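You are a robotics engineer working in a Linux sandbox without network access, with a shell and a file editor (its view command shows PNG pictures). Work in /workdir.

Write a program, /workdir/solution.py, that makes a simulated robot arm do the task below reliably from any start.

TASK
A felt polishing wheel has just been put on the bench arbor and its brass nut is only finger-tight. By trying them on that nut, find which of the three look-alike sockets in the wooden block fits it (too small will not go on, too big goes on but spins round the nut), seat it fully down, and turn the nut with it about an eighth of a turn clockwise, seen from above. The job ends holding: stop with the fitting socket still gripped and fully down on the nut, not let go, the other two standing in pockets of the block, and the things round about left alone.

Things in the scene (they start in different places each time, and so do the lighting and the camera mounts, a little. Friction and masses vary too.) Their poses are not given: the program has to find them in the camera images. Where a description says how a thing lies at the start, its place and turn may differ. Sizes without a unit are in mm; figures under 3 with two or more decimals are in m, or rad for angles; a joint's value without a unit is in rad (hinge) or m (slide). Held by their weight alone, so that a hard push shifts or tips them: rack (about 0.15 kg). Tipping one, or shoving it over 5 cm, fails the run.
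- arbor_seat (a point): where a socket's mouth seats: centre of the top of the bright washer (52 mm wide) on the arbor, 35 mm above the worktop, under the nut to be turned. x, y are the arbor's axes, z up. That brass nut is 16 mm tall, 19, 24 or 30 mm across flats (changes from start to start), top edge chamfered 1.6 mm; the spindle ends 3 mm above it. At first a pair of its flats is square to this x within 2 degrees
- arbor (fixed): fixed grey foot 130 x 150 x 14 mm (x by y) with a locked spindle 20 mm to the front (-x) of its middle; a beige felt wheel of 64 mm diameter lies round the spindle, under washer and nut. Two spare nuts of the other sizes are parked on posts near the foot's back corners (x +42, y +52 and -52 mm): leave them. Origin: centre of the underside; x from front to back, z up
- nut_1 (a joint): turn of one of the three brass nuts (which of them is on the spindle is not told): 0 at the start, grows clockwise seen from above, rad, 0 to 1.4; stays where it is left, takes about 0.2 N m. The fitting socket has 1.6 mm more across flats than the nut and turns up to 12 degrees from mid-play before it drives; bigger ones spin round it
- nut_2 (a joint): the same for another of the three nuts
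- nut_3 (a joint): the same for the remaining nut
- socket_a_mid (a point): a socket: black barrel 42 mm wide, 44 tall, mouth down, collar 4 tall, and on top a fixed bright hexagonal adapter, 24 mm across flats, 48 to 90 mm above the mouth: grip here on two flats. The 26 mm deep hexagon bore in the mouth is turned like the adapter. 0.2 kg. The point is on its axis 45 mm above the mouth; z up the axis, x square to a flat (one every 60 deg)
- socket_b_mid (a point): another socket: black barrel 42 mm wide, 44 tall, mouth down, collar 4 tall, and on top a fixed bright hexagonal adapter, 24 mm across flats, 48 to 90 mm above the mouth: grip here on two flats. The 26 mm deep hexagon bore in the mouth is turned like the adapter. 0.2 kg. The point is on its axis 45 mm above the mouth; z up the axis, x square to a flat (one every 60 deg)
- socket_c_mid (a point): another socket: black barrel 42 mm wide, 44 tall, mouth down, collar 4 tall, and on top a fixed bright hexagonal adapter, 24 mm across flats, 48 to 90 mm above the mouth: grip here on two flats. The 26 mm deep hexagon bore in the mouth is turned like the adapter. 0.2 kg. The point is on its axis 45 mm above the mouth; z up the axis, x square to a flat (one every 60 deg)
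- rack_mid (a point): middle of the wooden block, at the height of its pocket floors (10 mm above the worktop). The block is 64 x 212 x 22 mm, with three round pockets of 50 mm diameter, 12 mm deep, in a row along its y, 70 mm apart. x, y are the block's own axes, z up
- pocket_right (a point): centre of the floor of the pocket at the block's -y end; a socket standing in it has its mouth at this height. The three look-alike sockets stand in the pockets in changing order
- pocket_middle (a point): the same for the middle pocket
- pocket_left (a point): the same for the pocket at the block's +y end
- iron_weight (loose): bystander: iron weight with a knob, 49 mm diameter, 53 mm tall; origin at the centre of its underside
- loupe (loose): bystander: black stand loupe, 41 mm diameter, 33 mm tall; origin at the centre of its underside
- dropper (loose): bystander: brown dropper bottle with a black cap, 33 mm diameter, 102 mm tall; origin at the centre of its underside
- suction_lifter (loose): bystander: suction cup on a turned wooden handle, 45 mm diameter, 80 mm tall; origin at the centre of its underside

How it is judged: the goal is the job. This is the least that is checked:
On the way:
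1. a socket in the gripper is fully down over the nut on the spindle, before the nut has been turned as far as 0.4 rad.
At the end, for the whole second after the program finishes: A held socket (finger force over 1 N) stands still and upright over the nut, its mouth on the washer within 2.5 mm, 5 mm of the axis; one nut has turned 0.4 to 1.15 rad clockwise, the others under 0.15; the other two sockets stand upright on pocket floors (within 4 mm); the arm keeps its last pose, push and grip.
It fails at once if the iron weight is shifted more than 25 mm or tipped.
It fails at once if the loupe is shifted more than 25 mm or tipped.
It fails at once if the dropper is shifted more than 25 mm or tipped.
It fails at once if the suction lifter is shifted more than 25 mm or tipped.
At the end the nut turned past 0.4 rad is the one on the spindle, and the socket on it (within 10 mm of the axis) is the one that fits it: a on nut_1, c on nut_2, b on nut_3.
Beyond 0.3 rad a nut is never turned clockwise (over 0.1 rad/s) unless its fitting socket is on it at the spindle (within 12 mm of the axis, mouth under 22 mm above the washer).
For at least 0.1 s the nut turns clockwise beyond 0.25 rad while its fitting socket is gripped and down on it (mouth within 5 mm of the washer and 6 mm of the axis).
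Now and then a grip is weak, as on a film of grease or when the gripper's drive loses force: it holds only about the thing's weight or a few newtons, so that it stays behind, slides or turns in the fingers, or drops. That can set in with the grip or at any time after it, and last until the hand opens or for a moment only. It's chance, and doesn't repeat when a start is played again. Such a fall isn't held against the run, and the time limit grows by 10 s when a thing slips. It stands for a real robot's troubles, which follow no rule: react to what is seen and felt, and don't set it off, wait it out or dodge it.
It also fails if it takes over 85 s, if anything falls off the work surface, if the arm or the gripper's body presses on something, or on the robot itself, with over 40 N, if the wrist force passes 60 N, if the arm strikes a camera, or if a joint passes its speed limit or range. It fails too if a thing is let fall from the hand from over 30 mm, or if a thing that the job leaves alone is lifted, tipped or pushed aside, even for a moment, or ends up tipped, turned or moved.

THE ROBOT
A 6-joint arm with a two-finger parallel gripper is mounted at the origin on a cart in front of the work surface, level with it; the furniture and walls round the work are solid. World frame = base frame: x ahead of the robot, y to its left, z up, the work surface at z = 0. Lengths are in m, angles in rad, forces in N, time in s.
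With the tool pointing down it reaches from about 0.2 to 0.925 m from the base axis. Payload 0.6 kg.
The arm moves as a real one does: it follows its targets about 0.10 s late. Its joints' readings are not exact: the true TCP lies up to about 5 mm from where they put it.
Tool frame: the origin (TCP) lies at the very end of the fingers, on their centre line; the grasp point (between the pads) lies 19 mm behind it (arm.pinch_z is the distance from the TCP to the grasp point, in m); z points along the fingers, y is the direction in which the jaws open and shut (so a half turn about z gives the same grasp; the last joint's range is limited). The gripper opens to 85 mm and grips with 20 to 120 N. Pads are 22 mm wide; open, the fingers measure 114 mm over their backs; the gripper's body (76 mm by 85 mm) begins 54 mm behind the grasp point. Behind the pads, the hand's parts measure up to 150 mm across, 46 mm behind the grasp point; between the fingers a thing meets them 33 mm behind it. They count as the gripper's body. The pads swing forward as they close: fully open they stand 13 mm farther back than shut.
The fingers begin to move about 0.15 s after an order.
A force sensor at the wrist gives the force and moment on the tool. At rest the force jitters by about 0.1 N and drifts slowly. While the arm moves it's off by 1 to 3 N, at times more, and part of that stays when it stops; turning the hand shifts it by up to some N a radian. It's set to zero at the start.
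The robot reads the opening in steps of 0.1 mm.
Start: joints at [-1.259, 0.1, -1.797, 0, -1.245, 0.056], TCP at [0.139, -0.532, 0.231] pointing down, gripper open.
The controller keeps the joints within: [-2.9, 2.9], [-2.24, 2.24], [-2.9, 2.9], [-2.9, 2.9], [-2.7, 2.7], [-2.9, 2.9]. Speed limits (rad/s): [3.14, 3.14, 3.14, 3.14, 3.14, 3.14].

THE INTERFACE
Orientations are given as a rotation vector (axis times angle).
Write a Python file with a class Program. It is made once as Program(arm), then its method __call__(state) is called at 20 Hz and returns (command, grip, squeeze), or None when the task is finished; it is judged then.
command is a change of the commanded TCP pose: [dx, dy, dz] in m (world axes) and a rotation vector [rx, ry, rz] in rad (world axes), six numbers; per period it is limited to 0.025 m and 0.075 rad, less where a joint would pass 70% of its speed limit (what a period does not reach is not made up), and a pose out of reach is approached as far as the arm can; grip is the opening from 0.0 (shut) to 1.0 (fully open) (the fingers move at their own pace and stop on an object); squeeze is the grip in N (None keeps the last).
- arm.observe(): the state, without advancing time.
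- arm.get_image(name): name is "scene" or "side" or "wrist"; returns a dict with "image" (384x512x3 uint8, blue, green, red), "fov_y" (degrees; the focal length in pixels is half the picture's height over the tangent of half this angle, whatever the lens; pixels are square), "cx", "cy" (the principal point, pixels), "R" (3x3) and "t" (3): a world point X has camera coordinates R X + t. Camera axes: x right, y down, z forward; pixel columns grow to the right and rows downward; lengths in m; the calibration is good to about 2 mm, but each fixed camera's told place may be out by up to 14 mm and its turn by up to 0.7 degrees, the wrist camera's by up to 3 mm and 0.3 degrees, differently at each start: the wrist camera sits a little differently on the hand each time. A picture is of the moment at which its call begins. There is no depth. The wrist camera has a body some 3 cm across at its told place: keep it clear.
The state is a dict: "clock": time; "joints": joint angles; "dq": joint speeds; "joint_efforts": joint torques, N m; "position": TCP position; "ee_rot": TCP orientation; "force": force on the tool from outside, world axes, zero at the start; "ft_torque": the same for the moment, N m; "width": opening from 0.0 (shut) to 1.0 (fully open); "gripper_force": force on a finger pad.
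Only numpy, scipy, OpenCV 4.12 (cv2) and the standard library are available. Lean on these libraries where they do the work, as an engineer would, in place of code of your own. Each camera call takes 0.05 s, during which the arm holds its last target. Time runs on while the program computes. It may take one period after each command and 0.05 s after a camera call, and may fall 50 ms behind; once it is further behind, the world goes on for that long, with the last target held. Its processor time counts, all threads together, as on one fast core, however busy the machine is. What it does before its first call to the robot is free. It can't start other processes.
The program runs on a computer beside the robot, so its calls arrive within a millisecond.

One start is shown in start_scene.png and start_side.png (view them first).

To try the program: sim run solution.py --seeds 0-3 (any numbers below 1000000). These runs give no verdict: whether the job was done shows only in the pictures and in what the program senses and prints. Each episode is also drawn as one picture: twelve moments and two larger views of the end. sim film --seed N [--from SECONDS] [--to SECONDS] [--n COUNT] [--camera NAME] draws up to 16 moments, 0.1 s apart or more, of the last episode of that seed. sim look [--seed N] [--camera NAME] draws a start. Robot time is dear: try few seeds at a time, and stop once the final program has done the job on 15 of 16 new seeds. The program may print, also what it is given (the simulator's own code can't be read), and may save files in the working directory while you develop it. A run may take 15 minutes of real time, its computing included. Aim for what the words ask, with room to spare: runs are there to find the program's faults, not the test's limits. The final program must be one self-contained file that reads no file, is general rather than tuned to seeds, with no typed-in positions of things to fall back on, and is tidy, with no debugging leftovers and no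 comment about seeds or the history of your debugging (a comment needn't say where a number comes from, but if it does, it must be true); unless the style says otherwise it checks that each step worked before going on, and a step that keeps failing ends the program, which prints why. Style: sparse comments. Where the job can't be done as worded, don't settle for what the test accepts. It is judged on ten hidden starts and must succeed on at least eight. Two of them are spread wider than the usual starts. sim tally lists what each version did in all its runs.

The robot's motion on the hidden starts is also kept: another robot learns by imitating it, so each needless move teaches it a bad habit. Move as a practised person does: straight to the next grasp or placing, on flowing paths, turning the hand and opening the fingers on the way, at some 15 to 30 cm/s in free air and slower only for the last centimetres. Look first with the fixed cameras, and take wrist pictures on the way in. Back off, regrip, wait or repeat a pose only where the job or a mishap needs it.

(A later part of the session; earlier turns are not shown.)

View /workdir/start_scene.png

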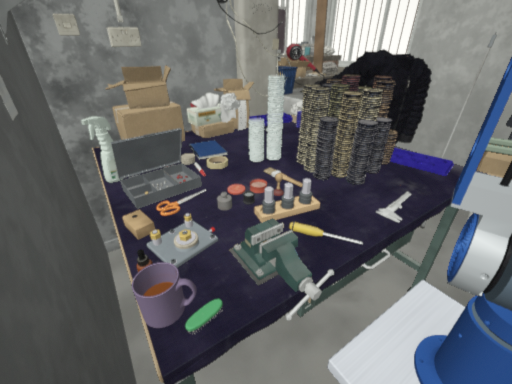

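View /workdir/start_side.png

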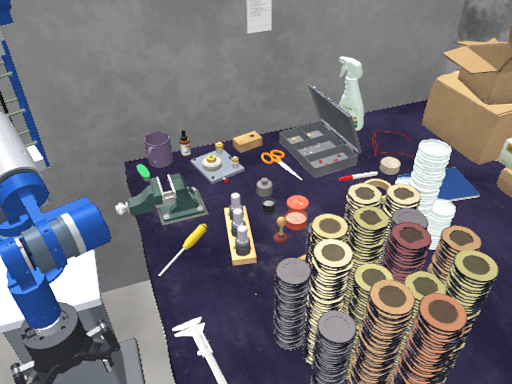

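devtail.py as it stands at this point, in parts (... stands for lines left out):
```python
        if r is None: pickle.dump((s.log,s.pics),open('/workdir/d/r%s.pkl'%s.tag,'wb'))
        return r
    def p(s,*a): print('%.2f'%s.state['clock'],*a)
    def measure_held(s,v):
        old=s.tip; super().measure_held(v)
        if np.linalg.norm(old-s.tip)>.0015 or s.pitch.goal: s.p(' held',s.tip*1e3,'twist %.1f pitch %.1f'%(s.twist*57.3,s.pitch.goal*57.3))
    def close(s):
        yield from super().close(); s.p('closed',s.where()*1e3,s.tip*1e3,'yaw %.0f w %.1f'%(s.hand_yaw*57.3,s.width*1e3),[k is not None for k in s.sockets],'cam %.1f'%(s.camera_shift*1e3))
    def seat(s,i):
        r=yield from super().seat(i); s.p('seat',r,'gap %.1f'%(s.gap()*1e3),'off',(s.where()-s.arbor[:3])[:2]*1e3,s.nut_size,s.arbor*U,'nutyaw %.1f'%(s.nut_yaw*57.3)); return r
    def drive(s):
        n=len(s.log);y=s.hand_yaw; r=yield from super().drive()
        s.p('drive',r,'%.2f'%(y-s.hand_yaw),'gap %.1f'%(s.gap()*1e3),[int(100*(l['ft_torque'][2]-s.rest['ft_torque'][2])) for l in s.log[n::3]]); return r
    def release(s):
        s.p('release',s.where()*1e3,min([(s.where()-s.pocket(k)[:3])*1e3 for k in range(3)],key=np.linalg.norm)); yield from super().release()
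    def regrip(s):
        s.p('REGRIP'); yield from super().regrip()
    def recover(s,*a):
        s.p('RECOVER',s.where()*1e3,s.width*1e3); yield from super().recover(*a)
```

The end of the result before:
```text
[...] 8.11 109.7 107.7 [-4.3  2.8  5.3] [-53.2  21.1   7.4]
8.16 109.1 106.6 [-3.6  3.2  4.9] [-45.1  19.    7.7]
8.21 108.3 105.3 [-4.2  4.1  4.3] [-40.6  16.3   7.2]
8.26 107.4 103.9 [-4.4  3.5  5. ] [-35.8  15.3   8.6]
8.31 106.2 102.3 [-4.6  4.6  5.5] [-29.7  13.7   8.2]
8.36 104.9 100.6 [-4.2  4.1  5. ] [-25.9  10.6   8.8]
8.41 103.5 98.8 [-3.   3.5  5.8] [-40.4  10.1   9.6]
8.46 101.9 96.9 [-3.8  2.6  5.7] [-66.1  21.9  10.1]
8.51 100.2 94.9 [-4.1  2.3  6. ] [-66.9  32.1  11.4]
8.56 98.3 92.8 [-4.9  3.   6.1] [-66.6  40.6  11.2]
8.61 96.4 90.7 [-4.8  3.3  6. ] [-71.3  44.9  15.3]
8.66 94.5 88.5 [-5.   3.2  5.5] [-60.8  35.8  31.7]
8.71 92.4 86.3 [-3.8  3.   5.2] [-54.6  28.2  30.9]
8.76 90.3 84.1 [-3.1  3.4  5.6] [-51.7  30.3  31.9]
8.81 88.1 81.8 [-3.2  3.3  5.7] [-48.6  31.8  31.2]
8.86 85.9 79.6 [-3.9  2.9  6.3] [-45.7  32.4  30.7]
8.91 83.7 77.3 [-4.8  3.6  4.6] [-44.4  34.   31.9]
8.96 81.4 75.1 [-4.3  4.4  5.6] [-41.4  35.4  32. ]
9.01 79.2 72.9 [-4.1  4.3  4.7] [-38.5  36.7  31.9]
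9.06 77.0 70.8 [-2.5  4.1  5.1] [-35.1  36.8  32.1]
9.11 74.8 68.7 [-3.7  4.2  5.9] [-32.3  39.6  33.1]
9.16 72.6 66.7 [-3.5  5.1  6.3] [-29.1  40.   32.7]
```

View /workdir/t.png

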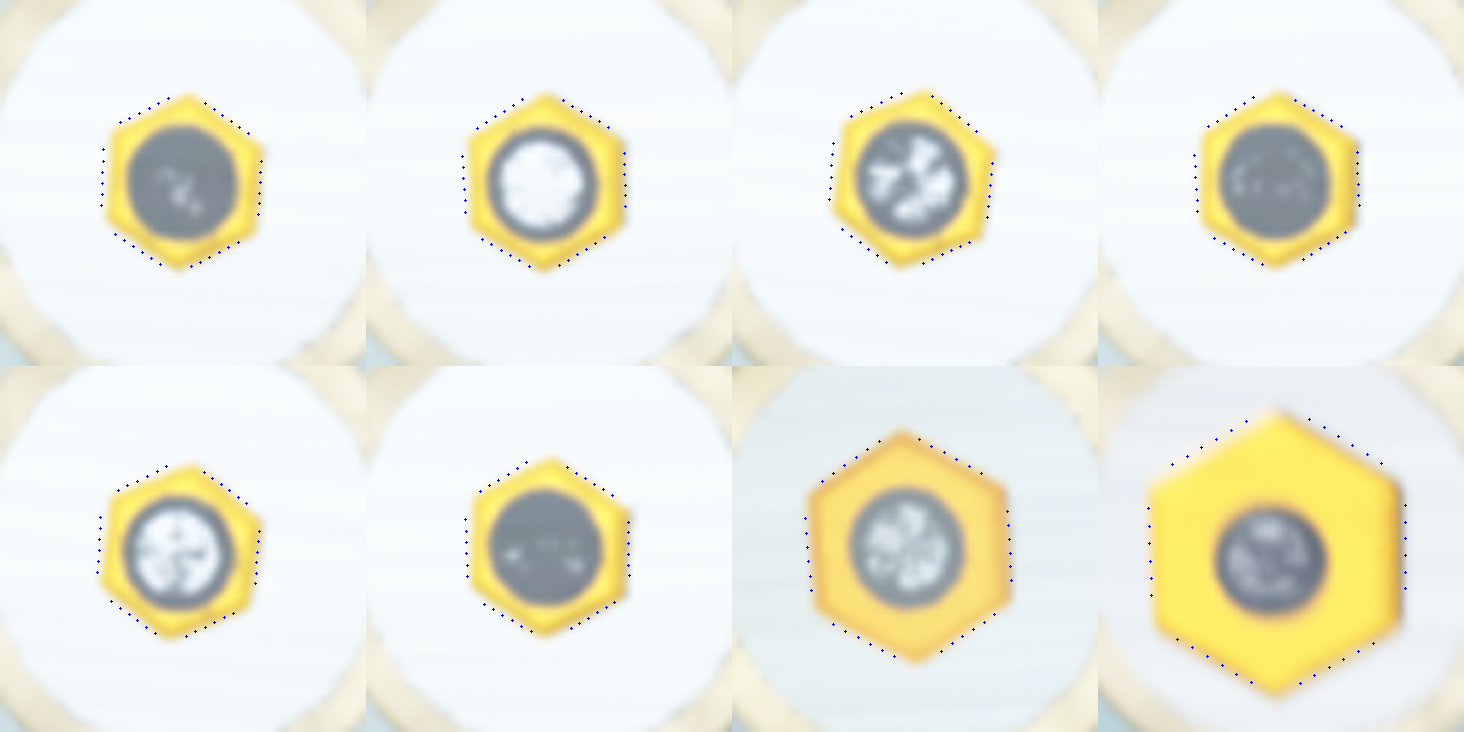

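```bash
cd /workdir; cat > z.py <<'E'
from solution import *
import pickle,glob
np.set_printoptions(precision=1,suppress=True,linewidth=200)
log,p=pickle.load(open('d/r4869_1273.pkl','rb'))
for t in (8.3,18.45,29.2,40.3,50.7,61.95):
  print()
  for s in log:
    if t-.16<s['clock']<t+.42:
        R=Rotation.from_rotvec(s['ee_rot']).as_matrix();print('%.2f %.1f %.1f'%(s['clock'],np.degrees(np.arctan2(R[1,0],R[0,0])),s['cmd'][3]*57.3),s['position']*1e3,s['force'],s['ft_torque']*100)
E
python3 z.py
```

```text

8.15 61.9 56.3 [586.3 132.7  89.9] [-5.7 -8.6  5.5] [-40.5  24.6   9.5]
8.20 59.9 54.1 [586.3 132.7  89.9] [-5.6 -7.4  5.9] [-40.2  25.8  10.7]
8.25 57.9 51.9 [586.3 132.7  89.9] [-4.7 -8.4  5.6] [-40.5  26.7  10.2]
8.30 55.7 50.1 [586.3 132.7  89.9] [-4.4 -8.   5.6] [-39.   25.9   8.9]
8.40 52.6 49.2 [586.3 132.7  89.9] [-5.1 -7.6  6.1] [-38.2  23.3   9.1]
8.45 51.3 49.0 [586.  132.7  89.9] [-5.3 -6.9  1. ] [-27.5   8.3   7.7]
8.50 50.2 49.0 [584.9 132.4  90.6] [-4.9 -6.4 -2.3] [-22.6  15.3   8. ]
8.55 49.6 49.0 [583.6 132.   92.9] [-5.3 -7.2 -3.3] [-23.9  20.6   8.3]
8.60 49.3 49.0 [582.9 131.8  97.8] [-5.2 -7.6 -3.6] [-25.   21.2   8.5]
8.65 49.1 49.0 [583.2 132.  105. ] [-5.6 -9.4 -4. ] [-23.7  19.7   7.9]

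18.30 64.0 58.4 [585.3 131.5  88.5] [ -5.5 -10.7   6.5] [-85.5  67.3  11.7]
18.35 62.1 56.3 [585.2 131.4  88.5] [ -6.4 -10.3   6.9] [-84.7  71.   11.6]
18.40 60.0 54.1 [585.1 131.3  88.4] [-7.  -9.3  6.6] [-75.1  76.5  14.5]
18.45 58.0 52.3 [585.  131.3  88.5] [-7.6 -8.9  6.1] [-64.1  71.6  24.3]
18.55 54.9 51.4 [584.9 131.3  88.5] [-7.3 -7.7  4.8] [-51.   62.7  31.1]
18.60 53.5 51.2 [584.8 131.2  88.5] [-6.1 -7.2 -2.7] [-52.1  22.4  29.2]
18.65 52.5 51.2 [584.5 131.1  88.8] [ -1.4  -7.2 -13.2] [-47.4 -81.2  22. ]
18.70 51.8 51.2 [584.3 131.   90.9] [  2.8  -7.3 -13.7] [ -30.  -160.3   20.1]
18.75 51.5 51.2 [584.3 131.   96. ] [ 1.1 -7.  -7.5] [ -15.1 -132.7   13.4]
18.80 51.4 51.2 [583.8 131.  103.6] [-4.9 -5.  -2.5] [-22.    8.5   8.1]

29.05 64.6 59.1 [586.2 132.6  88.2] [-4.2 -8.4  6.1] [-56.1  21.8  10. ]
29.10 62.6 56.9 [586.2 132.6  88.2] [-3.7 -8.2  6.2] [-56.1  21.6   9.6]
29.15 60.6 54.7 [586.2 132.6  88.2] [-3.9 -9.1  5.7] [-55.7  22.6   9.5]
29.20 58.5 52.9 [586.3 132.5  88.2] [-4.8 -9.6  5.7] [-54.4  22.3  10.4]
29.30 55.4 52.0 [586.2 132.5  88.2] [-5.5 -8.3  5.9] [-53.3  18.5  10. ]
29.35 54.1 51.9 [585.9 132.5  88.3] [-4.6 -6.6  0.1] [-25.    9.2   8. ]
29.40 53.0 51.9 [584.8 132.2  88.9] [-6.  -7.2 -2.6] [-24.7  17.1   7.8]
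29.45 52.4 51.9 [583.3 131.8  91.2] [-5.7 -6.9 -3.1] [-24.9  21.2   8.1]
29.50 52.1 51.9 [582.6 131.6  96.1] [-6.5 -5.3 -3.4] [-27.2  15.5   8.2]
29.55 52.0 51.9 [582.9 131.7 103.3] [-5.3 -5.5 -4.4] [-23.3  19.8   7.6]

40.15 63.3 57.8 [586.2 132.7  89.1] [-5.1 -7.8  5.5] [-35.9  25.1  10.4]
40.20 61.3 55.6 [586.2 132.7  89.1] [-4.5 -7.9  6.4] [-36.8  24.6  10. ]
40.25 59.3 53.4 [586.2 132.7  89.1] [-5.9 -7.5  6.7] [-36.8  25.3  10.5]
40.30 57.1 51.6 [586.2 132.7  89.1] [-5.6 -6.1  5.5] [-34.5  25.6   9.4]
40.40 54.0 50.7 [586.2 132.7  89.1] [-5.3 -7.   5.9] [-34.7  22.8   9.4]
40.45 52.7 50.5 [585.9 132.6  89.1] [-4.  -6.8 -0.6] [-26.3   9.5   9.2]
40.50 51.6 50.5 [584.8 132.3  89.8] [-4.  -7.4 -2.3] [-23.3  17.7   7.1]
40.55 51.0 50.5 [583.4 131.9  92.1] [-4.7 -6.6 -2.4] [-23.9  20.9   8. ]
40.60 50.7 50.5 [582.7 131.7  97. ] [-5.7 -6.5 -3.5] [-23.3  21.    7.4]
40.65 50.6 50.5 [582.9 131.8 104.2] [-4.8 -8.3 -2.1] [-23.6  19.7   8.3]

50.55 63.6 58.0 [585.3 131.4  87.9] [-6.8 -9.7  5.1] [-79.2  62.2  11.3]
50.60 61.7 55.9 [585.2 131.3  87.9] [-6.7 -8.7  6.9] [-77.9  69.9  11.4]
50.65 59.6 53.7 [585.1 131.2  87.9] [-7.4 -8.1  5.5] [-67.6  78.6  12.3]
50.70 57.5 51.9 [584.9 131.2  87.9] [-7.4 -7.8  7. ] [-59.3  84.2  15.6]
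50.80 54.4 50.9 [584.8 131.2  88. ] [-7.5 -7.6  5.1] [-52.5  73.6  27.5]
50.85 53.1 50.8 [584.7 131.1  88. ] [-5.9 -6.8 -2.3] [-52.9  22.1  29. ]
50.90 52.0 50.8 [584.4 131.   88.3] [ -2.3  -7.5 -12.9] [-47.9 -78.9  22.9]
50.95 51.4 50.8 [584.2 130.9  90.4] [  1.6  -6.5 -14.1] [ -25.7 -155.1   19. ]
51.00 51.1 50.8 [584.2 130.9  95.5] [ 1.7 -5.8 -9.2] [ -15.4 -130.4   13.2]
51.05 50.9 50.8 [583.7 130.9 103.1] [-5.2 -5.9 -3.8] [-20.6   8.5   8.6]

61.80 43.9 37.8 [586.5 132.2  88.8] [-5.9 -6.9  3.9] [-47.   27.3   8.9]
61.85 41.7 35.6 [586.5 132.2  88.8] [-4.7 -7.   4.4] [-47.1  28.1   8.3]
61.90 39.5 33.3 [586.5 132.2  88.8] [-5.7 -6.3  4.9] [-47.5  31.    9.1]
61.95 37.2 31.6 [586.5 132.1  88.8] [-5.3 -6.5  4.8] [-47.2  31.5   8.2]
62.05 34.0 30.6 [586.5 132.1  88.8] [-5.9 -6.8  4.7] [-44.8  27.9   8.3]
62.10 32.7 30.5 [586.3 132.   88.8] [-5.6 -5.4 -0.8] [-21.   11.7   6.2]
62.15 31.6 30.5 [585.3 131.7  89.5] [-5.3 -6.3 -2.6] [-17.7  15.3   6.4]
62.20 31.0 30.5 [583.9 131.4  91.9] [-5.8 -5.3 -2.8] [-18.8  23.    6.4]
62.25 30.7 30.5 [583.2 131.2  96.8] [-4.8 -5.2 -2.8] [-20.1  22.3   6.5]
62.35 30.5 30.5 [584.9 131.7 109.9] [-5.4 -4.2 -1.7] [-16.6  16.2   6.5]
```

```bash
cd /workdir; cat > z.py <<'E'
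from solution import *
import pickle,glob
np.set_printoptions(precision=1,suppress=True,linewidth=200)
log,p=pickle.load(open('d/r4869_1273.pkl','rb'))
ims=[]
for c in p[2:]:
    if c['held'] and 24<c['st']['clock']<34:
        im=cv2.resize(c['image'][170:360,130:270],None,fx=2.8,fy=2.8,interpolation=cv2.INTER_CUBIC);cv2.putText(im,'%.2f'%c['st']['clock'],(5,20),0,.7,(0,0,255));ims.append(im)
print(len(ims));ims=ims[-8:]
cv2.imwrite('t.png',np.vstack([np.hstack(ims[:4]),np.hstack(ims[-4:])]))
E
python3 z.py
```

View /workdir/t.png

```text
8
```

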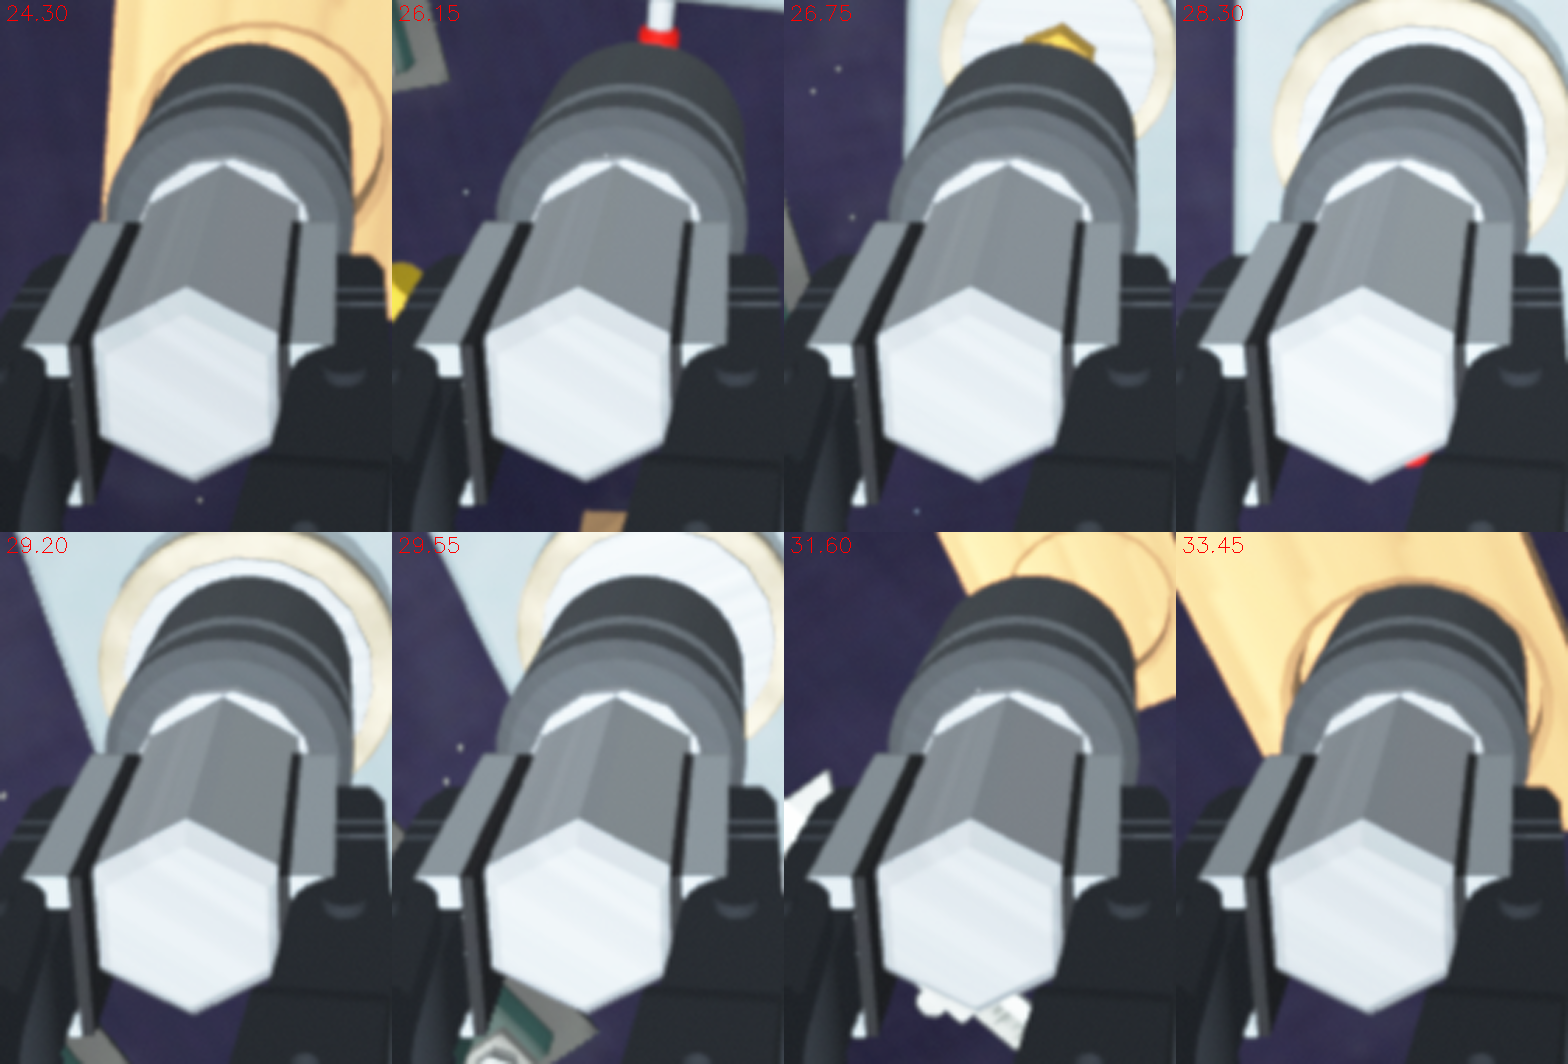

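```bash
cd /workdir; cat > ed.py <<'E'
import re
s=open('solution.py').read()
def rep(a,b):
    global s
    assert s.count(a)==1,(s.count(a),a); s=s.replace(a,b)
def between(a,b,new):
    global s
    i=s.index(a); j=s.index(b,i) if b else len(s); s=s[:i]+new+s[j:]
rep('''NUT_SIZES = (0.019, 0.024, 0.030)
NUT_CLEARANCE = 0.0016
NUT_TURN = np.pi / 4
''','''FOOT_TOP = 0.014
RACK_TOP = 0.022
NUT_TURN = np.pi / 4
USUAL_PLAY = np.radians(11)
MOST_PLAY = np.radians(19)  # with the nut's own misalignment and the give in the grip
''')
rep('DRIVE_TORQUE = 0.09\nBLOOM = 0.25                # pixels by which bright things look too large\n','DRIVE_TORQUE = 0.1\n')
rep(', "white": low / 255, "yellow": (r - b) / 255}',', "white": low / 255}')
between('# An outline is','def find_edges','''# An outline is (colour map that is higher inside, least step, pixels by which glare widens it, points,
# anticlockwise directions). It may depend on where the camera stands in the thing's frame.

def rack_outline(eye):
    return "light", 0.08, 0.6, *rectangle(-0.032, 0.032, 0.106, RACK_TOP)


def foot_outline(eye):
    return "light", 0.08, 0.25, *rectangle(-0.044, 0.084, 0.074, FOOT_TOP)


def adapter_outline(eye):
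    return "white", 0.04, 0.25, *hexagon(ADAPTER_FLATS, SOCKET_HEIGHT - 0.0012, 6)


def mouth_outline(eye):
    angles = np.arctan2(eye[1], eye[0]) + np.linspace(-1.2, 1.2, 24)
    return "dark", 0.15, -0.25, ring(BARREL_RADIUS, 0, angles), ring(1, 0, angles + np.pi / 2)


''')
rep('colour, least, points, directions = outline','colour, least, glare, points, directions = outline')
rep('''-1e-6)
    shift += BLOOM if colour == "dark" else -BLOOM
''','''-1e-6) - glare
''')
rep('''"""Fit a pose to the picture's edges; also returns how many outline points lie on one."""''','''"""Fit a pose to the picture's edges, keeping coordinates without slack. Also counts the points that match."""''')
between('def find_adapter','class Track','''def find_adapter(view, guess, span, least=22):
    """The pose of a socket of unknown yaw that stands at the guess's height, and how well it matches."""
    start, _ = search(view, adapter_pattern(), guess, span, MM, np.arange(-30, 30, 10))
    fits = []
    for turn in np.radians([0, -20, 20]):
        fits.append(fit(view, adapter_outline, start + [0, 0, 0, turn], (0.005, 0.005, 0, 0.3), (4, 3, 2)))
        if fits[-1][1] >= 30:
            break
    return best_fit(fits)


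def follow_adapter(view, guess):
    """The pose of a socket that may have slid along the fingers, or None."""
    slack = (0, 0, 0.01, 0.2)
    pose, count = fit(view, adapter_outline, guess, slack, (5, 3, 2))
    if count < 18:
        start, _ = best_fit(search(view, adapter_pattern(), guess + [0, 0, slide, 0], MM, MM, (-12, 0, 12))
                            for slide in np.arange(-0.036, 0.012, 0.002))
        pose, count = best_fit([(pose, count), fit(view, adapter_outline, start, (MM, MM, 0.01, 0.2), (5, 3, 2))])
    return pose if count >= 14 else None


''')
rep('def find_adapter(view, guess, span, least=22)','def find_adapter(view, guess, span)')
rep('''            self.left = max(self.left, self.duration(goal - self.goal), np.linalg.norm(goal - self.value) / self.speed * 1.3)
''','''            shortest = 1.3 * np.linalg.norm(goal - self.value) / self.speed
            self.left = max(self.left, self.duration(goal - self.goal), shortest)
''')
between('class Program:',None,'''class Program:
    def __init__(self, arm):
        self.arm = arm
        self.script = self.job()
        self.scout = None           # picture-taking that runs alongside a move
        self.grip = OPENING
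        self.held = False
        self.grip_width = 0.0
        self.tip = np.zeros(3)      # the steered point in the hand's frame: the TCP or the held socket's mouth
        self.top = np.zeros(3)      # the held socket's top in the hand's frame
        self.twist = 0.0            # of the held socket against the pads
        self.camera_shift = None    # the wrist camera's true offset along the jaws
        self.rack = self.arbor = None
        self.rack_seen = self.arbor_seen = False
        self.sockets = [None] * len(POCKET_YS)
        self.rest = None            # the last state known to be free of contact
        self.lifted_from = None     # height of the mouth before a lift that is not yet checked
        self.turn_end = None        # hand yaw at which a turn that has begun is complete
        self.driving = False

    def __call__(self, state):
        self.read(state)
        try:
            return next(self.script, None)
        except Failure as failure:
            print("Stopped:", failure)
            return None

    # Sensing

    def read(self, state):
        self.state = state
        self.hand = Rotation.from_rotvec(state["ee_rot"]).as_matrix() @ FLIP
        self.hand_yaw = np.arctan2(self.hand[1, 0], self.hand[0, 0])
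        self.width = state["width"] * STROKE

    def where(self):
        return self.state["position"] + self.hand @ self.tip

    def distance(self, pose):
        return np.linalg.norm(self.where()[:2] - pose[:2])

    def pocket(self, index):
        return np.r_[place([0, POCKET_YS[index], POCKET_FLOOR], self.rack), 0.0]

    def gap(self):
        return self.where()[2] - self.arbor[2] - WASHER_TOP

    def seated(self):
        return self.gap() < 5 * MM and self.distance(self.arbor) < 8 * MM

    def fingers_empty(self):
        return self.width < ADAPTER_FLATS - 5 * MM

    def grip_weak(self):
        return self.state["gripper_force"] < 0.5 * SQUEEZE or self.width > self.grip_width + 1.2 * MM

    def check_grip(self):
        """With the socket resting on something, ask for a fresh grip if this one has given way."""
        if self.grip_weak() or abs(self.tip[2] + GRIP_HEIGHT) > 0.012 or abs(self.twist) > np.radians(5):
            raise Slip

    def picture(self):
        self.read(self.arm.observe())
        return View(self.arm.get_image("wrist"), self.hand[:, 1] * (self.camera_shift or 0.0))

    def look(self, mouth_shows=True):
        """A wrist picture with the hand masked out. A held socket is measured from it first."""
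        view = self.picture()
        if self.held:
            self.measure_held(view, mouth_shows)
            around = np.arange(12) * SIXTH / 2
            view.hide(self.where() + np.vstack([ring(BARREL_RADIUS + 2 * MM, z, around) for z in (0, 0.08)]))
        for side in (1, -1):
            inner = side * (self.width / 2 - MM)
            finger = box((-0.013, 0.013), (inner, inner + side * 0.017), (0, 0.05))
            linkage = box((-0.02, 0.02), (inner, side * 0.075), (0.035, 0.08))
            for part in (finger, linkage):
                view.hide(self.state["position"] + part @ self.hand.T)
        return view

    def measure_held(self, view, mouth_shows):
        origin, up = self.state["position"], np.array([0, 0, SOCKET_HEIGHT])
        pose = follow_adapter(view, np.r_[origin + self.hand @ self.top - up, self.hand_yaw + np.pi / 2 + self.twist])
        if pose is None:
            if self.lifted_from is not None:
                raise Slip
            return
        self.twist = wrap_hex(pose[3] - np.pi / 2 - self.hand_yaw)
        top = (pose[:3] + up - origin) @ self.hand
        tip, self.top = self.tip + top - self.top, top
        if mouth_shows:
            mouth, count = fit(view, mouth_outline, np.r_[origin + self.hand @ tip, 0], (0.01, 0.01, 0, 0), (14, 4, 2))
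            if count >= 18:
                tip = (mouth[:3] - origin) @ self.hand
                lean = np.arctan2(top[0] - tip[0], top[2] - tip[2])
                self.pitch.correct(-lean if abs(lean) > np.radians(2) else 0.0)
        self.steer_by(tip)

    def see_rack(self, view):
        pose = find_block(view, rack_pattern(), rack_outline, self.rack, not self.rack_seen)
        if pose is not None:
            self.rack, self.rack_seen = pose, True

    def see_arbor(self, view):
        pose = find_block(view, arbor_pattern(), foot_outline, self.arbor, not self.arbor_seen)
        if pose is not None:
            self.arbor, self.arbor_seen = pose, True

    def supports(self, point):
        """Heights at which a socket could stand at this place."""
        x, y, _ = (point[:3] - self.rack[:3]) @ rz(self.rack[3])
        if min(np.hypot(x, y - pocket) for pocket in POCKET_YS) < 0.008:
            return [self.rack[2] + POCKET_FLOOR]
        if abs(x) < 0.032 and abs(y) < 0.106:
            return [self.rack[2] + RACK_TOP]
        x, y, _ = (point[:3] - self.arbor[:3]) @ rz(self.arbor[3])
        if np.hypot(x, y) < 0.012:
            return [self.arbor[2] + WASHER_TOP, self.arbor[2] + WASHER_TOP + NUT_HEIGHT]
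        if abs(x - 0.02) < 0.065 and abs(y) < 0.075:
            return [self.arbor[2] + FOOT_TOP]
        return [self.rack[2]]

    def find_stray(self, view, index, near, span):
        """A socket that stands upright within span of near, other than those in the pockets, or None."""
        for k in range(len(POCKET_YS)):
            if k != index:
                view.hide(place(ring(0.022, SOCKET_HEIGHT, np.arange(6) * SIXTH), self.pocket(k)))
        around = near[:3] + box((-span, 0, span), (-span, 0, span), (0,))
        found = [(None, 23)]
        for height in {z for point in around for z in self.supports(point)}:
            pose, count = find_adapter(view, np.r_[near[:2], height, 0], span)
            if height in self.supports(pose):
                found.append((pose, count))
        return best_fit(found)[0]

    # Motion

    def commanded_turn(self):
        return Rotation.from_euler("ZY", [self.yaw.value, self.pitch.value])

    def steer_by(self, tip):
        """Change the steered point without moving the hand."""
        shift = self.commanded_turn().apply(tip - self.tip)
        self.tip = tip
        for track, change in ((self.xy, shift[:2]), (self.z, shift[2])):
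            track.value = track.value + change
            if track.left == 0:
                track.goal = track.value

    def tick(self):
        """One control period."""
        if self.held and self.fingers_empty():
            raise Slip
        if self.scout:
            next(self.scout, None)
        for track in self.tracks:
            track.step()
        turn = self.commanded_turn()
        move = np.r_[self.xy.value, self.z.value] - turn.apply(self.tip) - self.sent_place
        spin = (turn * self.sent_turn.inv()).as_rotvec()
        move /= max(1, np.linalg.norm(move) / 0.02)
        spin /= max(1, np.linalg.norm(spin) / 0.074)
        self.sent_place, self.sent_turn = self.sent_place + move, Rotation.from_rotvec(spin) * self.sent_turn
        yield np.r_[move, spin], self.grip, SQUEEZE

    def settle(self, periods_more=0):
        while any(track.left for track in self.tracks):
            yield from self.tick()
        for _ in range(periods_more):
            yield from self.tick()

    def travel(self, target, scout, known, leave, entry, cruise=CRUISE, end_rate=0.0):
        """Arc over to target(): sideways only above leave, and arriving over it before sinking past entry."""
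        self.scout = scout
        if self.z.value < cruise and (self.held or self.distance(target()) > 0.01):
            self.z.aim(cruise)
            while self.z.value < min(leave, cruise - MM):
                yield from self.tick()
        goal = target()
        duration = max(self.xy.duration(goal[:2] - self.xy.value), self.yaw.duration(goal[3] - self.yaw.value))
        self.xy.aim(goal[:2], duration)
        self.yaw.aim(goal[3], duration)
        if self.z.value > cruise:
            self.z.aim(cruise, max(duration, self.z.duration(cruise - self.z.value)))
        sinking, free_force = False, 0.0
        while not sinking or self.z.left:
            goal = target()
            self.xy.correct(goal[:2])
            self.yaw.correct(goal[3])
            if sinking:
                self.z.correct(goal[2])
                if self.state["force"][2] - free_force > 12:
                    self.z.set(self.where()[2])
                    break
            elif known():
                drop = self.z.value - goal[2]
                share = np.clip((self.z.value - entry) / max(drop, MM), 0, 1)
                duration = self.z.duration(drop)
                time_to_entry = duration * (0.5 - np.sin(np.arcsin(1 - 2 * share) / 3))
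                if max(self.xy.left, self.yaw.left) <= time_to_entry + 1e-6:
                    self.z.aim(goal[2], duration, end_rate)
                    sinking, free_force = True, self.state["force"][2]
            if self.state["force"][2] - free_force < 4 or not sinking:
                self.rest = self.state
            yield from self.tick()
        self.scout = None

    def give_way(self):
        """Yield sideways to the load on the socket's mouth."""
        moment = self.state["ft_torque"] - self.rest["ft_torque"]
        load = np.array([-moment[1], moment[0]]) / SENSOR_LEVER
        size = np.linalg.norm(load)
        if size > 1:
            self.xy.correct(self.xy.goal + load / size * min(size - 1, 6) * MM * DT)

    def press(self, lowest, lead=3.5 * MM, wiggle=0.0):
        """Sink until stopped. The arm is springy, so the command's lead over the hand bounds the push."""
        heights, yaw = [], self.yaw.goal
        while len(heights) < 100:
            heights.append(self.where()[2])
            wiggling = wiggle and len(heights) <= 30
            pushing = self.state["force"][2] - self.rest["force"][2] > 1.5 * lead / MM
            stalled = len(heights) > 3 and heights[-4] - heights[-1] < 0.5 * MM
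            if wiggling:
                self.yaw.set(yaw + wiggle * np.sin(2 * np.pi * len(heights) / 30))
            elif stalled and (pushing or self.z.value <= lowest):
                break
            self.z.set(max(self.z.value - 1.5 * MM, heights[-1] - lead, lowest))
            self.give_way()
            yield from self.tick()
        self.z.set(self.where()[2] - 1.2 * MM)

    def close(self, socket):
        self.grip = 0.0
        for _ in range(20):
            before = self.width
            yield from self.tick()
            if self.state["gripper_force"] > 0.5 * SQUEEZE and abs(self.width - before) < 0.5 * MM:
                break
        else:
            raise Slip
        guess = np.r_[socket[:3], self.hand_yaw + np.pi / 2]
        pose, count = fit(self.picture(), adapter_outline, guess, (0.005, 0.005, 0, 0.1), (14, 4, 2))
        if abs(self.width - ADAPTER_FLATS) > 3 * MM or count < 14:
            raise Slip
        tip = (pose[:3] - self.state["position"]) @ self.hand
        if self.camera_shift is None:
            # The pads centre the socket, so any sideways offset seen is the camera's own.
            self.camera_shift, tip[1] = -tip[1], 0.0
            for seen in [self.rack] + [s for s in self.sockets if s is not None]:
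                seen[:3] += self.hand[:, 1] * self.camera_shift
        self.held, self.grip_width, self.top = True, self.width, tip + [0, 0, SOCKET_HEIGHT]
        self.steer_by(tip)

    def release(self):
        self.held, self.twist, self.grip, self.lifted_from = False, 0.0, OPENING, None
        self.steer_by(np.zeros(3))
        for _ in range(30):
            if self.width > ADAPTER_FLATS + 5 * MM:
                self.pitch.aim(0.0)
                return
            yield from self.tick()
        raise Failure("the fingers do not open")

    # Scouts: they take wrist pictures on the way and improve the target of a move

    def until_near(self, pose, within):
        """A held socket is measured again after a dip in the grip."""
        dipped = False
        while self.distance(pose()) > within:
            weak = self.held and self.grip_weak()
            if dipped and not weak:
                self.look()
            dipped = weak
            yield

    def scout_socket(self, index):
        yield from self.until_near(lambda: self.pocket(index), 0.09 if self.sockets[index] is None else np.inf)
        for _ in range(10):
            if self.sockets[index] is not None:
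                break
            view = self.look()
            self.see_rack(view)
            for k in sorted(range(len(POCKET_YS)), key=lambda k: k != index):
                if self.rack_seen and self.sockets[k] is None:
                    pose, count = find_adapter(view, self.pocket(k), 0.006)
                    self.sockets[k] = pose if count >= 22 else None
                yield
        else:
            raise Failure("no socket is seen in its pocket")
        yield from self.until_near(lambda: self.sockets[index], 0.012)
        pose, count = find_adapter(self.look(), self.sockets[index], 0.005)
        if count >= 22:
            self.sockets[index] = pose

    def scout_arbor(self):
        yield from self.until_near(lambda: self.arbor, 0.07)
        for _ in range(10):
            self.see_arbor(self.look())
            if self.arbor_seen:
                break
            yield from range(3)
        else:
            raise Failure("the arbor is not seen from above")
        while self.where()[2] > 0.105 or self.distance(self.arbor) > 0.012:
            yield
        self.see_arbor(self.look())

    def scout_pocket(self, index):
        yield from self.until_near(lambda: self.pocket(index), 0.025)
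        self.see_rack(self.look())

    def checking_lift(self, scout):
        """Make sure that the socket comes along with the hand, then go on with the scout."""
        start, tip, self.lifted_from = self.state["position"][2], self.tip, self.where()[2]
        while self.state["position"][2] < start + 0.008:
            yield
        self.look(mouth_shows=False)
        if tip[2] - self.tip[2] > 3 * MM or self.grip_weak():
            raise Slip
        self.lifted_from = None
        yield from scout

    # Steps of the job

    def grasp_yaw(self, index):
        return HEADING if self.sockets[index] is None else jaw_yaw(self.sockets[index][3], HEADING)

    def pick(self, index, again):
        """Grip a socket: in its pocket, or again wherever it was found after a slip."""
        near = self.yaw.value if again else self.grasp_yaw(index)

        def target():
            socket = self.sockets[index]
            if socket is None:
                return np.r_[self.pocket(index)[:2], CRUISE, HEADING - SIXTH / 4]
            return np.r_[socket[:3] + [0, 0, GRIP_HEIGHT], jaw_yaw(socket[3], near)]
        top = SOCKET_HEIGHT + (self.sockets[index] if again else self.pocket(index))[2]
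        cruise = max(top + 0.025, min(self.z.value, 0.17))
        scout = self.scout_socket(index) if self.z.value > top or not again else None
        yield from self.travel(target, scout, lambda: self.sockets[index] is not None, top - 0.003, top + 0.008, cruise)
        yield from self.settle()
        yield from self.close(self.sockets[index])

    def seat(self, insist):
        """Carry the socket to the nut and push it on. Returns whether it went fully down."""
        if not self.seated():
            near = jaw_yaw(self.arbor[3], self.yaw.value)

            def target():
                above_nut = self.arbor[:3] + [0, 0, WASHER_TOP + NUT_HEIGHT + 0.005]
                return np.r_[above_nut, jaw_yaw(self.arbor[3], near) - self.twist]
            yield from self.travel(target, self.checking_lift(self.scout_arbor()), lambda: self.arbor_seen,
                                   0.06, 0.085, end_rate=-0.02)
        for wiggle in (0.0, np.radians(10)):
            yield from self.press(self.arbor[2] + WASHER_TOP - 0.014, wiggle=wiggle)
            self.see_arbor(self.look())
            self.check_grip()
            if self.seated() or (self.gap() > NUT_HEIGHT - 3 * MM and not insist):
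                break
        return self.seated()

    def drive(self):
        """Turn the seated socket clockwise. Returns whether it takes the nut along."""
        if self.turn_end is None:
            self.turn_end = self.hand_yaw - USUAL_PLAY - NUT_TURN
        start, torques, deadline = self.hand_yaw, [], self.state["clock"] + 6
        self.yaw.aim(self.turn_end, max(0.6, 1.9 * (start - self.turn_end)))
        weak_for = 0
        while self.yaw.left or self.hand_yaw > self.turn_end + 0.02:
            weak_for = weak_for + 1 if self.grip_weak() else 0
            if weak_for > 2:
                raise Slip
            if start - self.hand_yaw > MOST_PLAY and not weak_for:
                torques.append(self.state["ft_torque"][2] - self.rest["ft_torque"][2])
            if len(torques) >= 3:
                self.driving = np.median(torques[-9:]) > DRIVE_TORQUE
                if not self.driving:
                    self.yaw.brake()
                    break
            if self.state["clock"] > deadline:
                raise Failure("the nut will not turn")
            self.give_way()
            yield from self.tick()
        self.see_arbor(self.look())
        self.check_grip()
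        if self.driving and not self.seated():
            raise Slip
        self.turn_end = None
        return self.driving

    def put_back(self, index, following):
        yaw = self.grasp_yaw(following)

        def target():
            return np.r_[self.pocket(index)[:3] + [0, 0, 0.003], yaw]
        for _ in range(3):
            yield from self.travel(target, self.checking_lift(self.scout_pocket(index)), lambda: True,
                                   max(self.z.value + 0.02, 0.07), 0.07, end_rate=-0.02)
            yield from self.press(target()[2] - 0.016, 2.5 * MM)
            self.see_rack(self.look(mouth_shows=False))
            if self.where()[2] - self.pocket(index)[2] < 6 * MM and self.distance(self.pocket(index)) < 7 * MM:
                self.sockets[index] = np.r_[self.where()[:2], self.pocket(index)[2], self.hand_yaw + np.pi / 2]
                yield from self.release()
                return
        raise Failure("the socket will not go back into its pocket")

    def recover(self, index):
        """After a slip: set the socket down if it still hangs in the fingers, let go and find where it stands."""
        self.scout, lost_at = None, self.where()
        self.held = self.held and not self.fingers_empty()
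        for track in self.tracks:
            track.brake()
        if self.held and self.lifted_from is not None:
            floor, self.lifted_from = self.lifted_from, None
            self.xy.aim(lost_at[:2])
            yield from self.settle(2)
            self.look(mouth_shows=False)
            if self.where()[2] > floor + 4 * MM:
                self.z.aim(floor + 4 * MM, end_rate=-0.02)
                yield from self.settle()
                yield from self.press(floor - 0.008, 2.5 * MM)
        yield from self.release()
        yield from self.settle(3)
        pose = self.find_stray(self.look(), index, lost_at, 0.012)
        for back in (0.02, 0.08, -0.04):
            if pose is not None:
                break
            self.z.aim(0.17)
            while self.z.value < 0.145:
                yield from self.tick()
            self.xy.aim(lost_at[:2] - back * self.hand[:2, 0])
            yield from self.settle(2)
            pose = self.find_stray(self.look(), index, self.where() + 0.02 * self.hand[:, 0], 0.06)
        if pose is None:
            raise Failure("the socket slipped from the fingers and is not seen standing upright")
        self.sockets[index] = pose

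    def try_socket(self, index, following, insist):
        """Returns True with the nut turned, or False with the socket back in its pocket."""
        fits = None
        for slips in range(6):
            try:
                if slips:
                    yield from self.recover(index)
                    if fits is False and np.linalg.norm(self.sockets[index][:3] - self.pocket(index)[:3]) < 8 * MM:
                        return False
                yield from self.pick(index, slips > 0)
                if fits is None:
                    fits = bool((yield from self.seat(insist)) and (yield from self.drive()))
                if not fits:
                    yield from self.put_back(index, following)
                return fits
            except Slip:
                print("The grip gave way; taking the socket again.")
        raise Failure("the socket keeps slipping from the fingers")

    def job(self):
        start = np.array(self.state["position"])
        self.xy, self.z = Track(start[:2], 0.32, 1.2), Track(start[2], 0.25, 0.8)
        self.yaw, self.pitch = Track(self.hand_yaw, 1.4, 6.0), Track(0.0, 0.6, 3.0)
        self.tracks = (self.xy, self.z, self.yaw, self.pitch)
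        self.sent_place, self.sent_turn = start, Rotation.from_matrix(self.hand)
        views = [View(self.arm.get_image(name)) for name in ("scene", "side")]
        self.rack, rack_score = survey(views, rack_pattern())
        self.arbor, arbor_score = survey(views, arbor_pattern())
        if min(rack_score, arbor_score) < 1.3:
            raise Failure("the fixed cameras do not show the block and the arbor")
        order = sorted(range(len(POCKET_YS)), key=lambda k: np.linalg.norm(self.pocket(k)[:2] - self.arbor[:2]))
        queue = order + order
        for count, index in enumerate(queue):
            if (yield from self.try_socket(index, queue[(count + 1) % len(queue)], count >= len(order) - 1)):
                print("The nut is turned; holding the socket on it.")
                return
        raise Failure("none of the sockets drives the nut")
''')
open('solution.py','w').write(s)
s=open('devtail.py').read()
rep('def measure_held(s,v):\n        old=s.tip; super().measure_held(v)','def measure_held(s,v,m):\n        old=s.tip; super().measure_held(v,m)')
rep('def close(s):\n        yield from super().close();','def close(s,a):\n        yield from super().close(a);')
rep(",s.nut_size,s.arbor*U,'nutyaw %.1f'%(s.nut_yaw*57.3))",",s.arbor*U,'tip',s.tip*1e3,'lean %.1f'%((s.top-s.tip)[0]/.09*57.3))")
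rep("    def regrip(s):\n        s.p('REGRIP'); yield from super().regrip()\n","")
rep("yield from super().recover(*a)","yield from super().recover(*a); s.p('found',s.sockets[a[0]]*U)")
open('devtail.py','w').write(s)
E
python3 ed.py; rm d/r*; sh go.sh 0-3
```

```text
seed 0: ran (3.56 s, 0.06 s of it while the program computed)
   {'wrist_N': 1.53, 'joint_speed': 0.24}
    /workdir/dev.py:237: RuntimeWarning: invalid value encountered in divide
      result = least_squares(misfit, (pose - guess) / slack, loss="cauchy", f_scale=0.25 * reach, max_nfev=8)
    tag 4869_1273
    Traceback (most recent call last):
      File "/workdir/dev.py", line 808, in __call__
        try: r=super().__call__(st)
               ~~~~~~~~~~~~~~~~^^^^
      File "/workdir/dev.py", line 341, in __call__
        return next(self.script, None)
      File "/workdir/dev.py", line 790, in job
        if (yield from self.try_socket(index, queue[(count + 1) % len(queue)], count >= len(order) - 1)):
            ^^^^^^^^^^^^^^^^^^^^^^^^^^^^^^^^^^^^^^^^^^^^^^^^^^^^^^^^^^^^^^^^^^^^^^^^^^^^^^^^^^^^^^^^^^^
      File "/workdir/dev.py", line 766, in try_socket
        yield from self.pick(index, slips > 0)
      File "/workdir/dev.py", line 659, in pick
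        yield from self.travel(target, scout, lambda: self.sockets[index] is not None, top - 0.003, top + 0.008, cruise)
      File "/workdir/dev.py", line 523, in travel
        yield from self.tick()
      File "/workdir/dev.py", line 473, in tick
        next(self.scout, None)
        ~~~~^^^^^^^^^^^^^^^^^^
      File "/workdir/dev.py", line 604, in scout_socket
        pose, count = find_adapter(view, self.pocket(k), 0.006)
                      ~~~~~~~~~~~~^^^^^^^^^^^^^^^^^^^^^^^^^^^^^
      File "/workdir/dev.py", line 259, in find_adapter
        fits.append(fit(view, adapter_outline, start + [0, 0, 0, turn], (0.005, 0.005, 0, 0.3), (4, 3, 2)))
                    ~~~^^^^^^^^^^^^^^^^^^^^^^^^^^^^^^^^^^^^^^^^^^^^^^^^^^^^^^^^^^^^^^^^^^^^^^^^^^^^^^^^^^^
      File "/workdir/dev.py", line 237, in fit
        result = least_squares(misfit, (pose - guess) / slack, loss="cauchy", f_scale=0.25 * reach, max_nfev=8)
    ValueError: Initial guess is outside of provided bounds
seed 1: ran (4.1 s, 0.05 s of it while the program computed)
   {'wrist_N': 1.55, 'joint_speed': 0.22}
    /workdir/dev.py:237: RuntimeWarning: invalid value encountered in divide
      result = least_squares(misfit, (pose - guess) / slack, loss="cauchy", f_scale=0.25 * reach, max_nfev=8)
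    tag 5821_2431
    Traceback (most recent call last):
      File "/workdir/dev.py", line 808, in __call__
        try: r=super().__call__(st)
               ~~~~~~~~~~~~~~~~^^^^
      File "/workdir/dev.py", line 341, in __call__
        return next(self.script, None)
      File "/workdir/dev.py", line 790, in job
        if (yield from self.try_socket(index, queue[(count + 1) % len(queue)], count >= len(order) - 1)):
            ^^^^^^^^^^^^^^^^^^^^^^^^^^^^^^^^^^^^^^^^^^^^^^^^^^^^^^^^^^^^^^^^^^^^^^^^^^^^^^^^^^^^^^^^^^^
      File "/workdir/dev.py", line 766, in try_socket
        yield from self.pick(index, slips > 0)
      File "/workdir/dev.py", line 659, in pick
        yield from self.travel(target, scout, lambda: self.sockets[index] is not None, top - 0.003, top + 0.008, cruise)
      File "/workdir/dev.py", line 523, in travel
        yield from self.tick()
      File "/workdir/dev.py", line 473, in tick
        next(self.scout, None)
        ~~~~^^^^^^^^^^^^^^^^^^
      File "/workdir/dev.py", line 604, in scout_socket
        pose, count = find_adapter(view, self.pocket(k), 0.006)
                      ~~~~~~~~~~~~^^^^^^^^^^^^^^^^^^^^^^^^^^^^^
      File "/workdir/dev.py", line 259, in find_adapter
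        fits.append(fit(view, adapter_outline, start + [0, 0, 0, turn], (0.005, 0.005, 0, 0.3), (4, 3, 2)))
                    ~~~^^^^^^^^^^^^^^^^^^^^^^^^^^^^^^^^^^^^^^^^^^^^^^^^^^^^^^^^^^^^^^^^^^^^^^^^^^^^^^^^^^^
      File "/workdir/dev.py", line 237, in fit
        result = least_squares(misfit, (pose - guess) / slack, loss="cauchy", f_scale=0.25 * reach, max_nfev=8)
    ValueError: Initial guess is outside of provided bounds
seed 2: ran (3.95 s)
   {'wrist_N': 1.56, 'joint_speed': 0.23}
    /workdir/dev.py:237: RuntimeWarning: invalid value encountered in divide
      result = least_squares(misfit, (pose - guess) / slack, loss="cauchy", f_scale=0.25 * reach, max_nfev=8)
    tag 5533_1977
    Traceback (most recent call last):
      File "/workdir/dev.py", line 808, in __call__
        try: r=super().__call__(st)
               ~~~~~~~~~~~~~~~~^^^^
      File "/workdir/dev.py", line 341, in __call__
        return next(self.script, None)
      File "/workdir/dev.py", line 790, in job
        if (yield from self.try_socket(index, queue[(count + 1) % len(queue)], count >= len(order) - 1)):
            ^^^^^^^^^^^^^^^^^^^^^^^^^^^^^^^^^^^^^^^^^^^^^^^^^^^^^^^^^^^^^^^^^^^^^^^^^^^^^^^^^^^^^^^^^^^
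      File "/workdir/dev.py", line 766, in try_socket
        yield from self.pick(index, slips > 0)
      File "/workdir/dev.py", line 659, in pick
        yield from self.travel(target, scout, lambda: self.sockets[index] is not None, top - 0.003, top + 0.008, cruise)
      File "/workdir/dev.py", line 523, in travel
        yield from self.tick()
      File "/workdir/dev.py", line 473, in tick
        next(self.scout, None)
        ~~~~^^^^^^^^^^^^^^^^^^
      File "/workdir/dev.py", line 604, in scout_socket
        pose, count = find_adapter(view, self.pocket(k), 0.006)
                      ~~~~~~~~~~~~^^^^^^^^^^^^^^^^^^^^^^^^^^^^^
      File "/workdir/dev.py", line 259, in find_adapter
        fits.append(fit(view, adapter_outline, start + [0, 0, 0, turn], (0.005, 0.005, 0, 0.3), (4, 3, 2)))
                    ~~~^^^^^^^^^^^^^^^^^^^^^^^^^^^^^^^^^^^^^^^^^^^^^^^^^^^^^^^^^^^^^^^^^^^^^^^^^^^^^^^^^^^
      File "/workdir/dev.py", line 237, in fit
        result = least_squares(misfit, (pose - guess) / slack, loss="cauchy", f_scale=0.25 * reach, max_nfev=8)
    ValueError: Initial guess is outside of provided bounds
seed 3: ran (3.83 s, 0.07 s of it while the program computed)
   {'wrist_N': 1.59, 'joint_speed': 0.21}
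    /workdir/dev.py:237: RuntimeWarning: invalid value encountered in divide
      result = least_squares(misfit, (pose - guess) / slack, loss="cauchy", f_scale=0.25 * reach, max_nfev=8)
    tag 5721_2145
    Traceback (most recent call last):
      File "/workdir/dev.py", line 808, in __call__
        try: r=super().__call__(st)
               ~~~~~~~~~~~~~~~~^^^^
      File "/workdir/dev.py", line 341, in __call__
        return next(self.script, None)
      File "/workdir/dev.py", line 790, in job
        if (yield from self.try_socket(index, queue[(count + 1) % len(queue)], count >= len(order) - 1)):
            ^^^^^^^^^^^^^^^^^^^^^^^^^^^^^^^^^^^^^^^^^^^^^^^^^^^^^^^^^^^^^^^^^^^^^^^^^^^^^^^^^^^^^^^^^^^
      File "/workdir/dev.py", line 766, in try_socket
        yield from self.pick(index, slips > 0)
      File "/workdir/dev.py", line 659, in pick
        yield from self.travel(target, scout, lambda: self.sockets[index] is not None, top - 0.003, top + 0.008, cruise)
      File "/workdir/dev.py", line 523, in travel
        yield from self.tick()
      File "/workdir/dev.py", line 473, in tick
        next(self.scout, None)
        ~~~~^^^^^^^^^^^^^^^^^^
      File "/workdir/dev.py", line 604, in scout_socket
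        pose, count = find_adapter(view, self.pocket(k), 0.006)
                      ~~~~~~~~~~~~^^^^^^^^^^^^^^^^^^^^^^^^^^^^^
      File "/workdir/dev.py", line 259, in find_adapter
        fits.append(fit(view, adapter_outline, start + [0, 0, 0, turn], (0.005, 0.005, 0, 0.3), (4, 3, 2)))
                    ~~~^^^^^^^^^^^^^^^^^^^^^^^^^^^^^^^^^^^^^^^^^^^^^^^^^^^^^^^^^^^^^^^^^^^^^^^^^^^^^^^^^^^
      File "/workdir/dev.py", line 237, in fit
        result = least_squares(misfit, (pose - guess) / slack, loss="cauchy", f_scale=0.25 * reach, max_nfev=8)
    ValueError: Initial guess is outside of provided bounds
4 run
```

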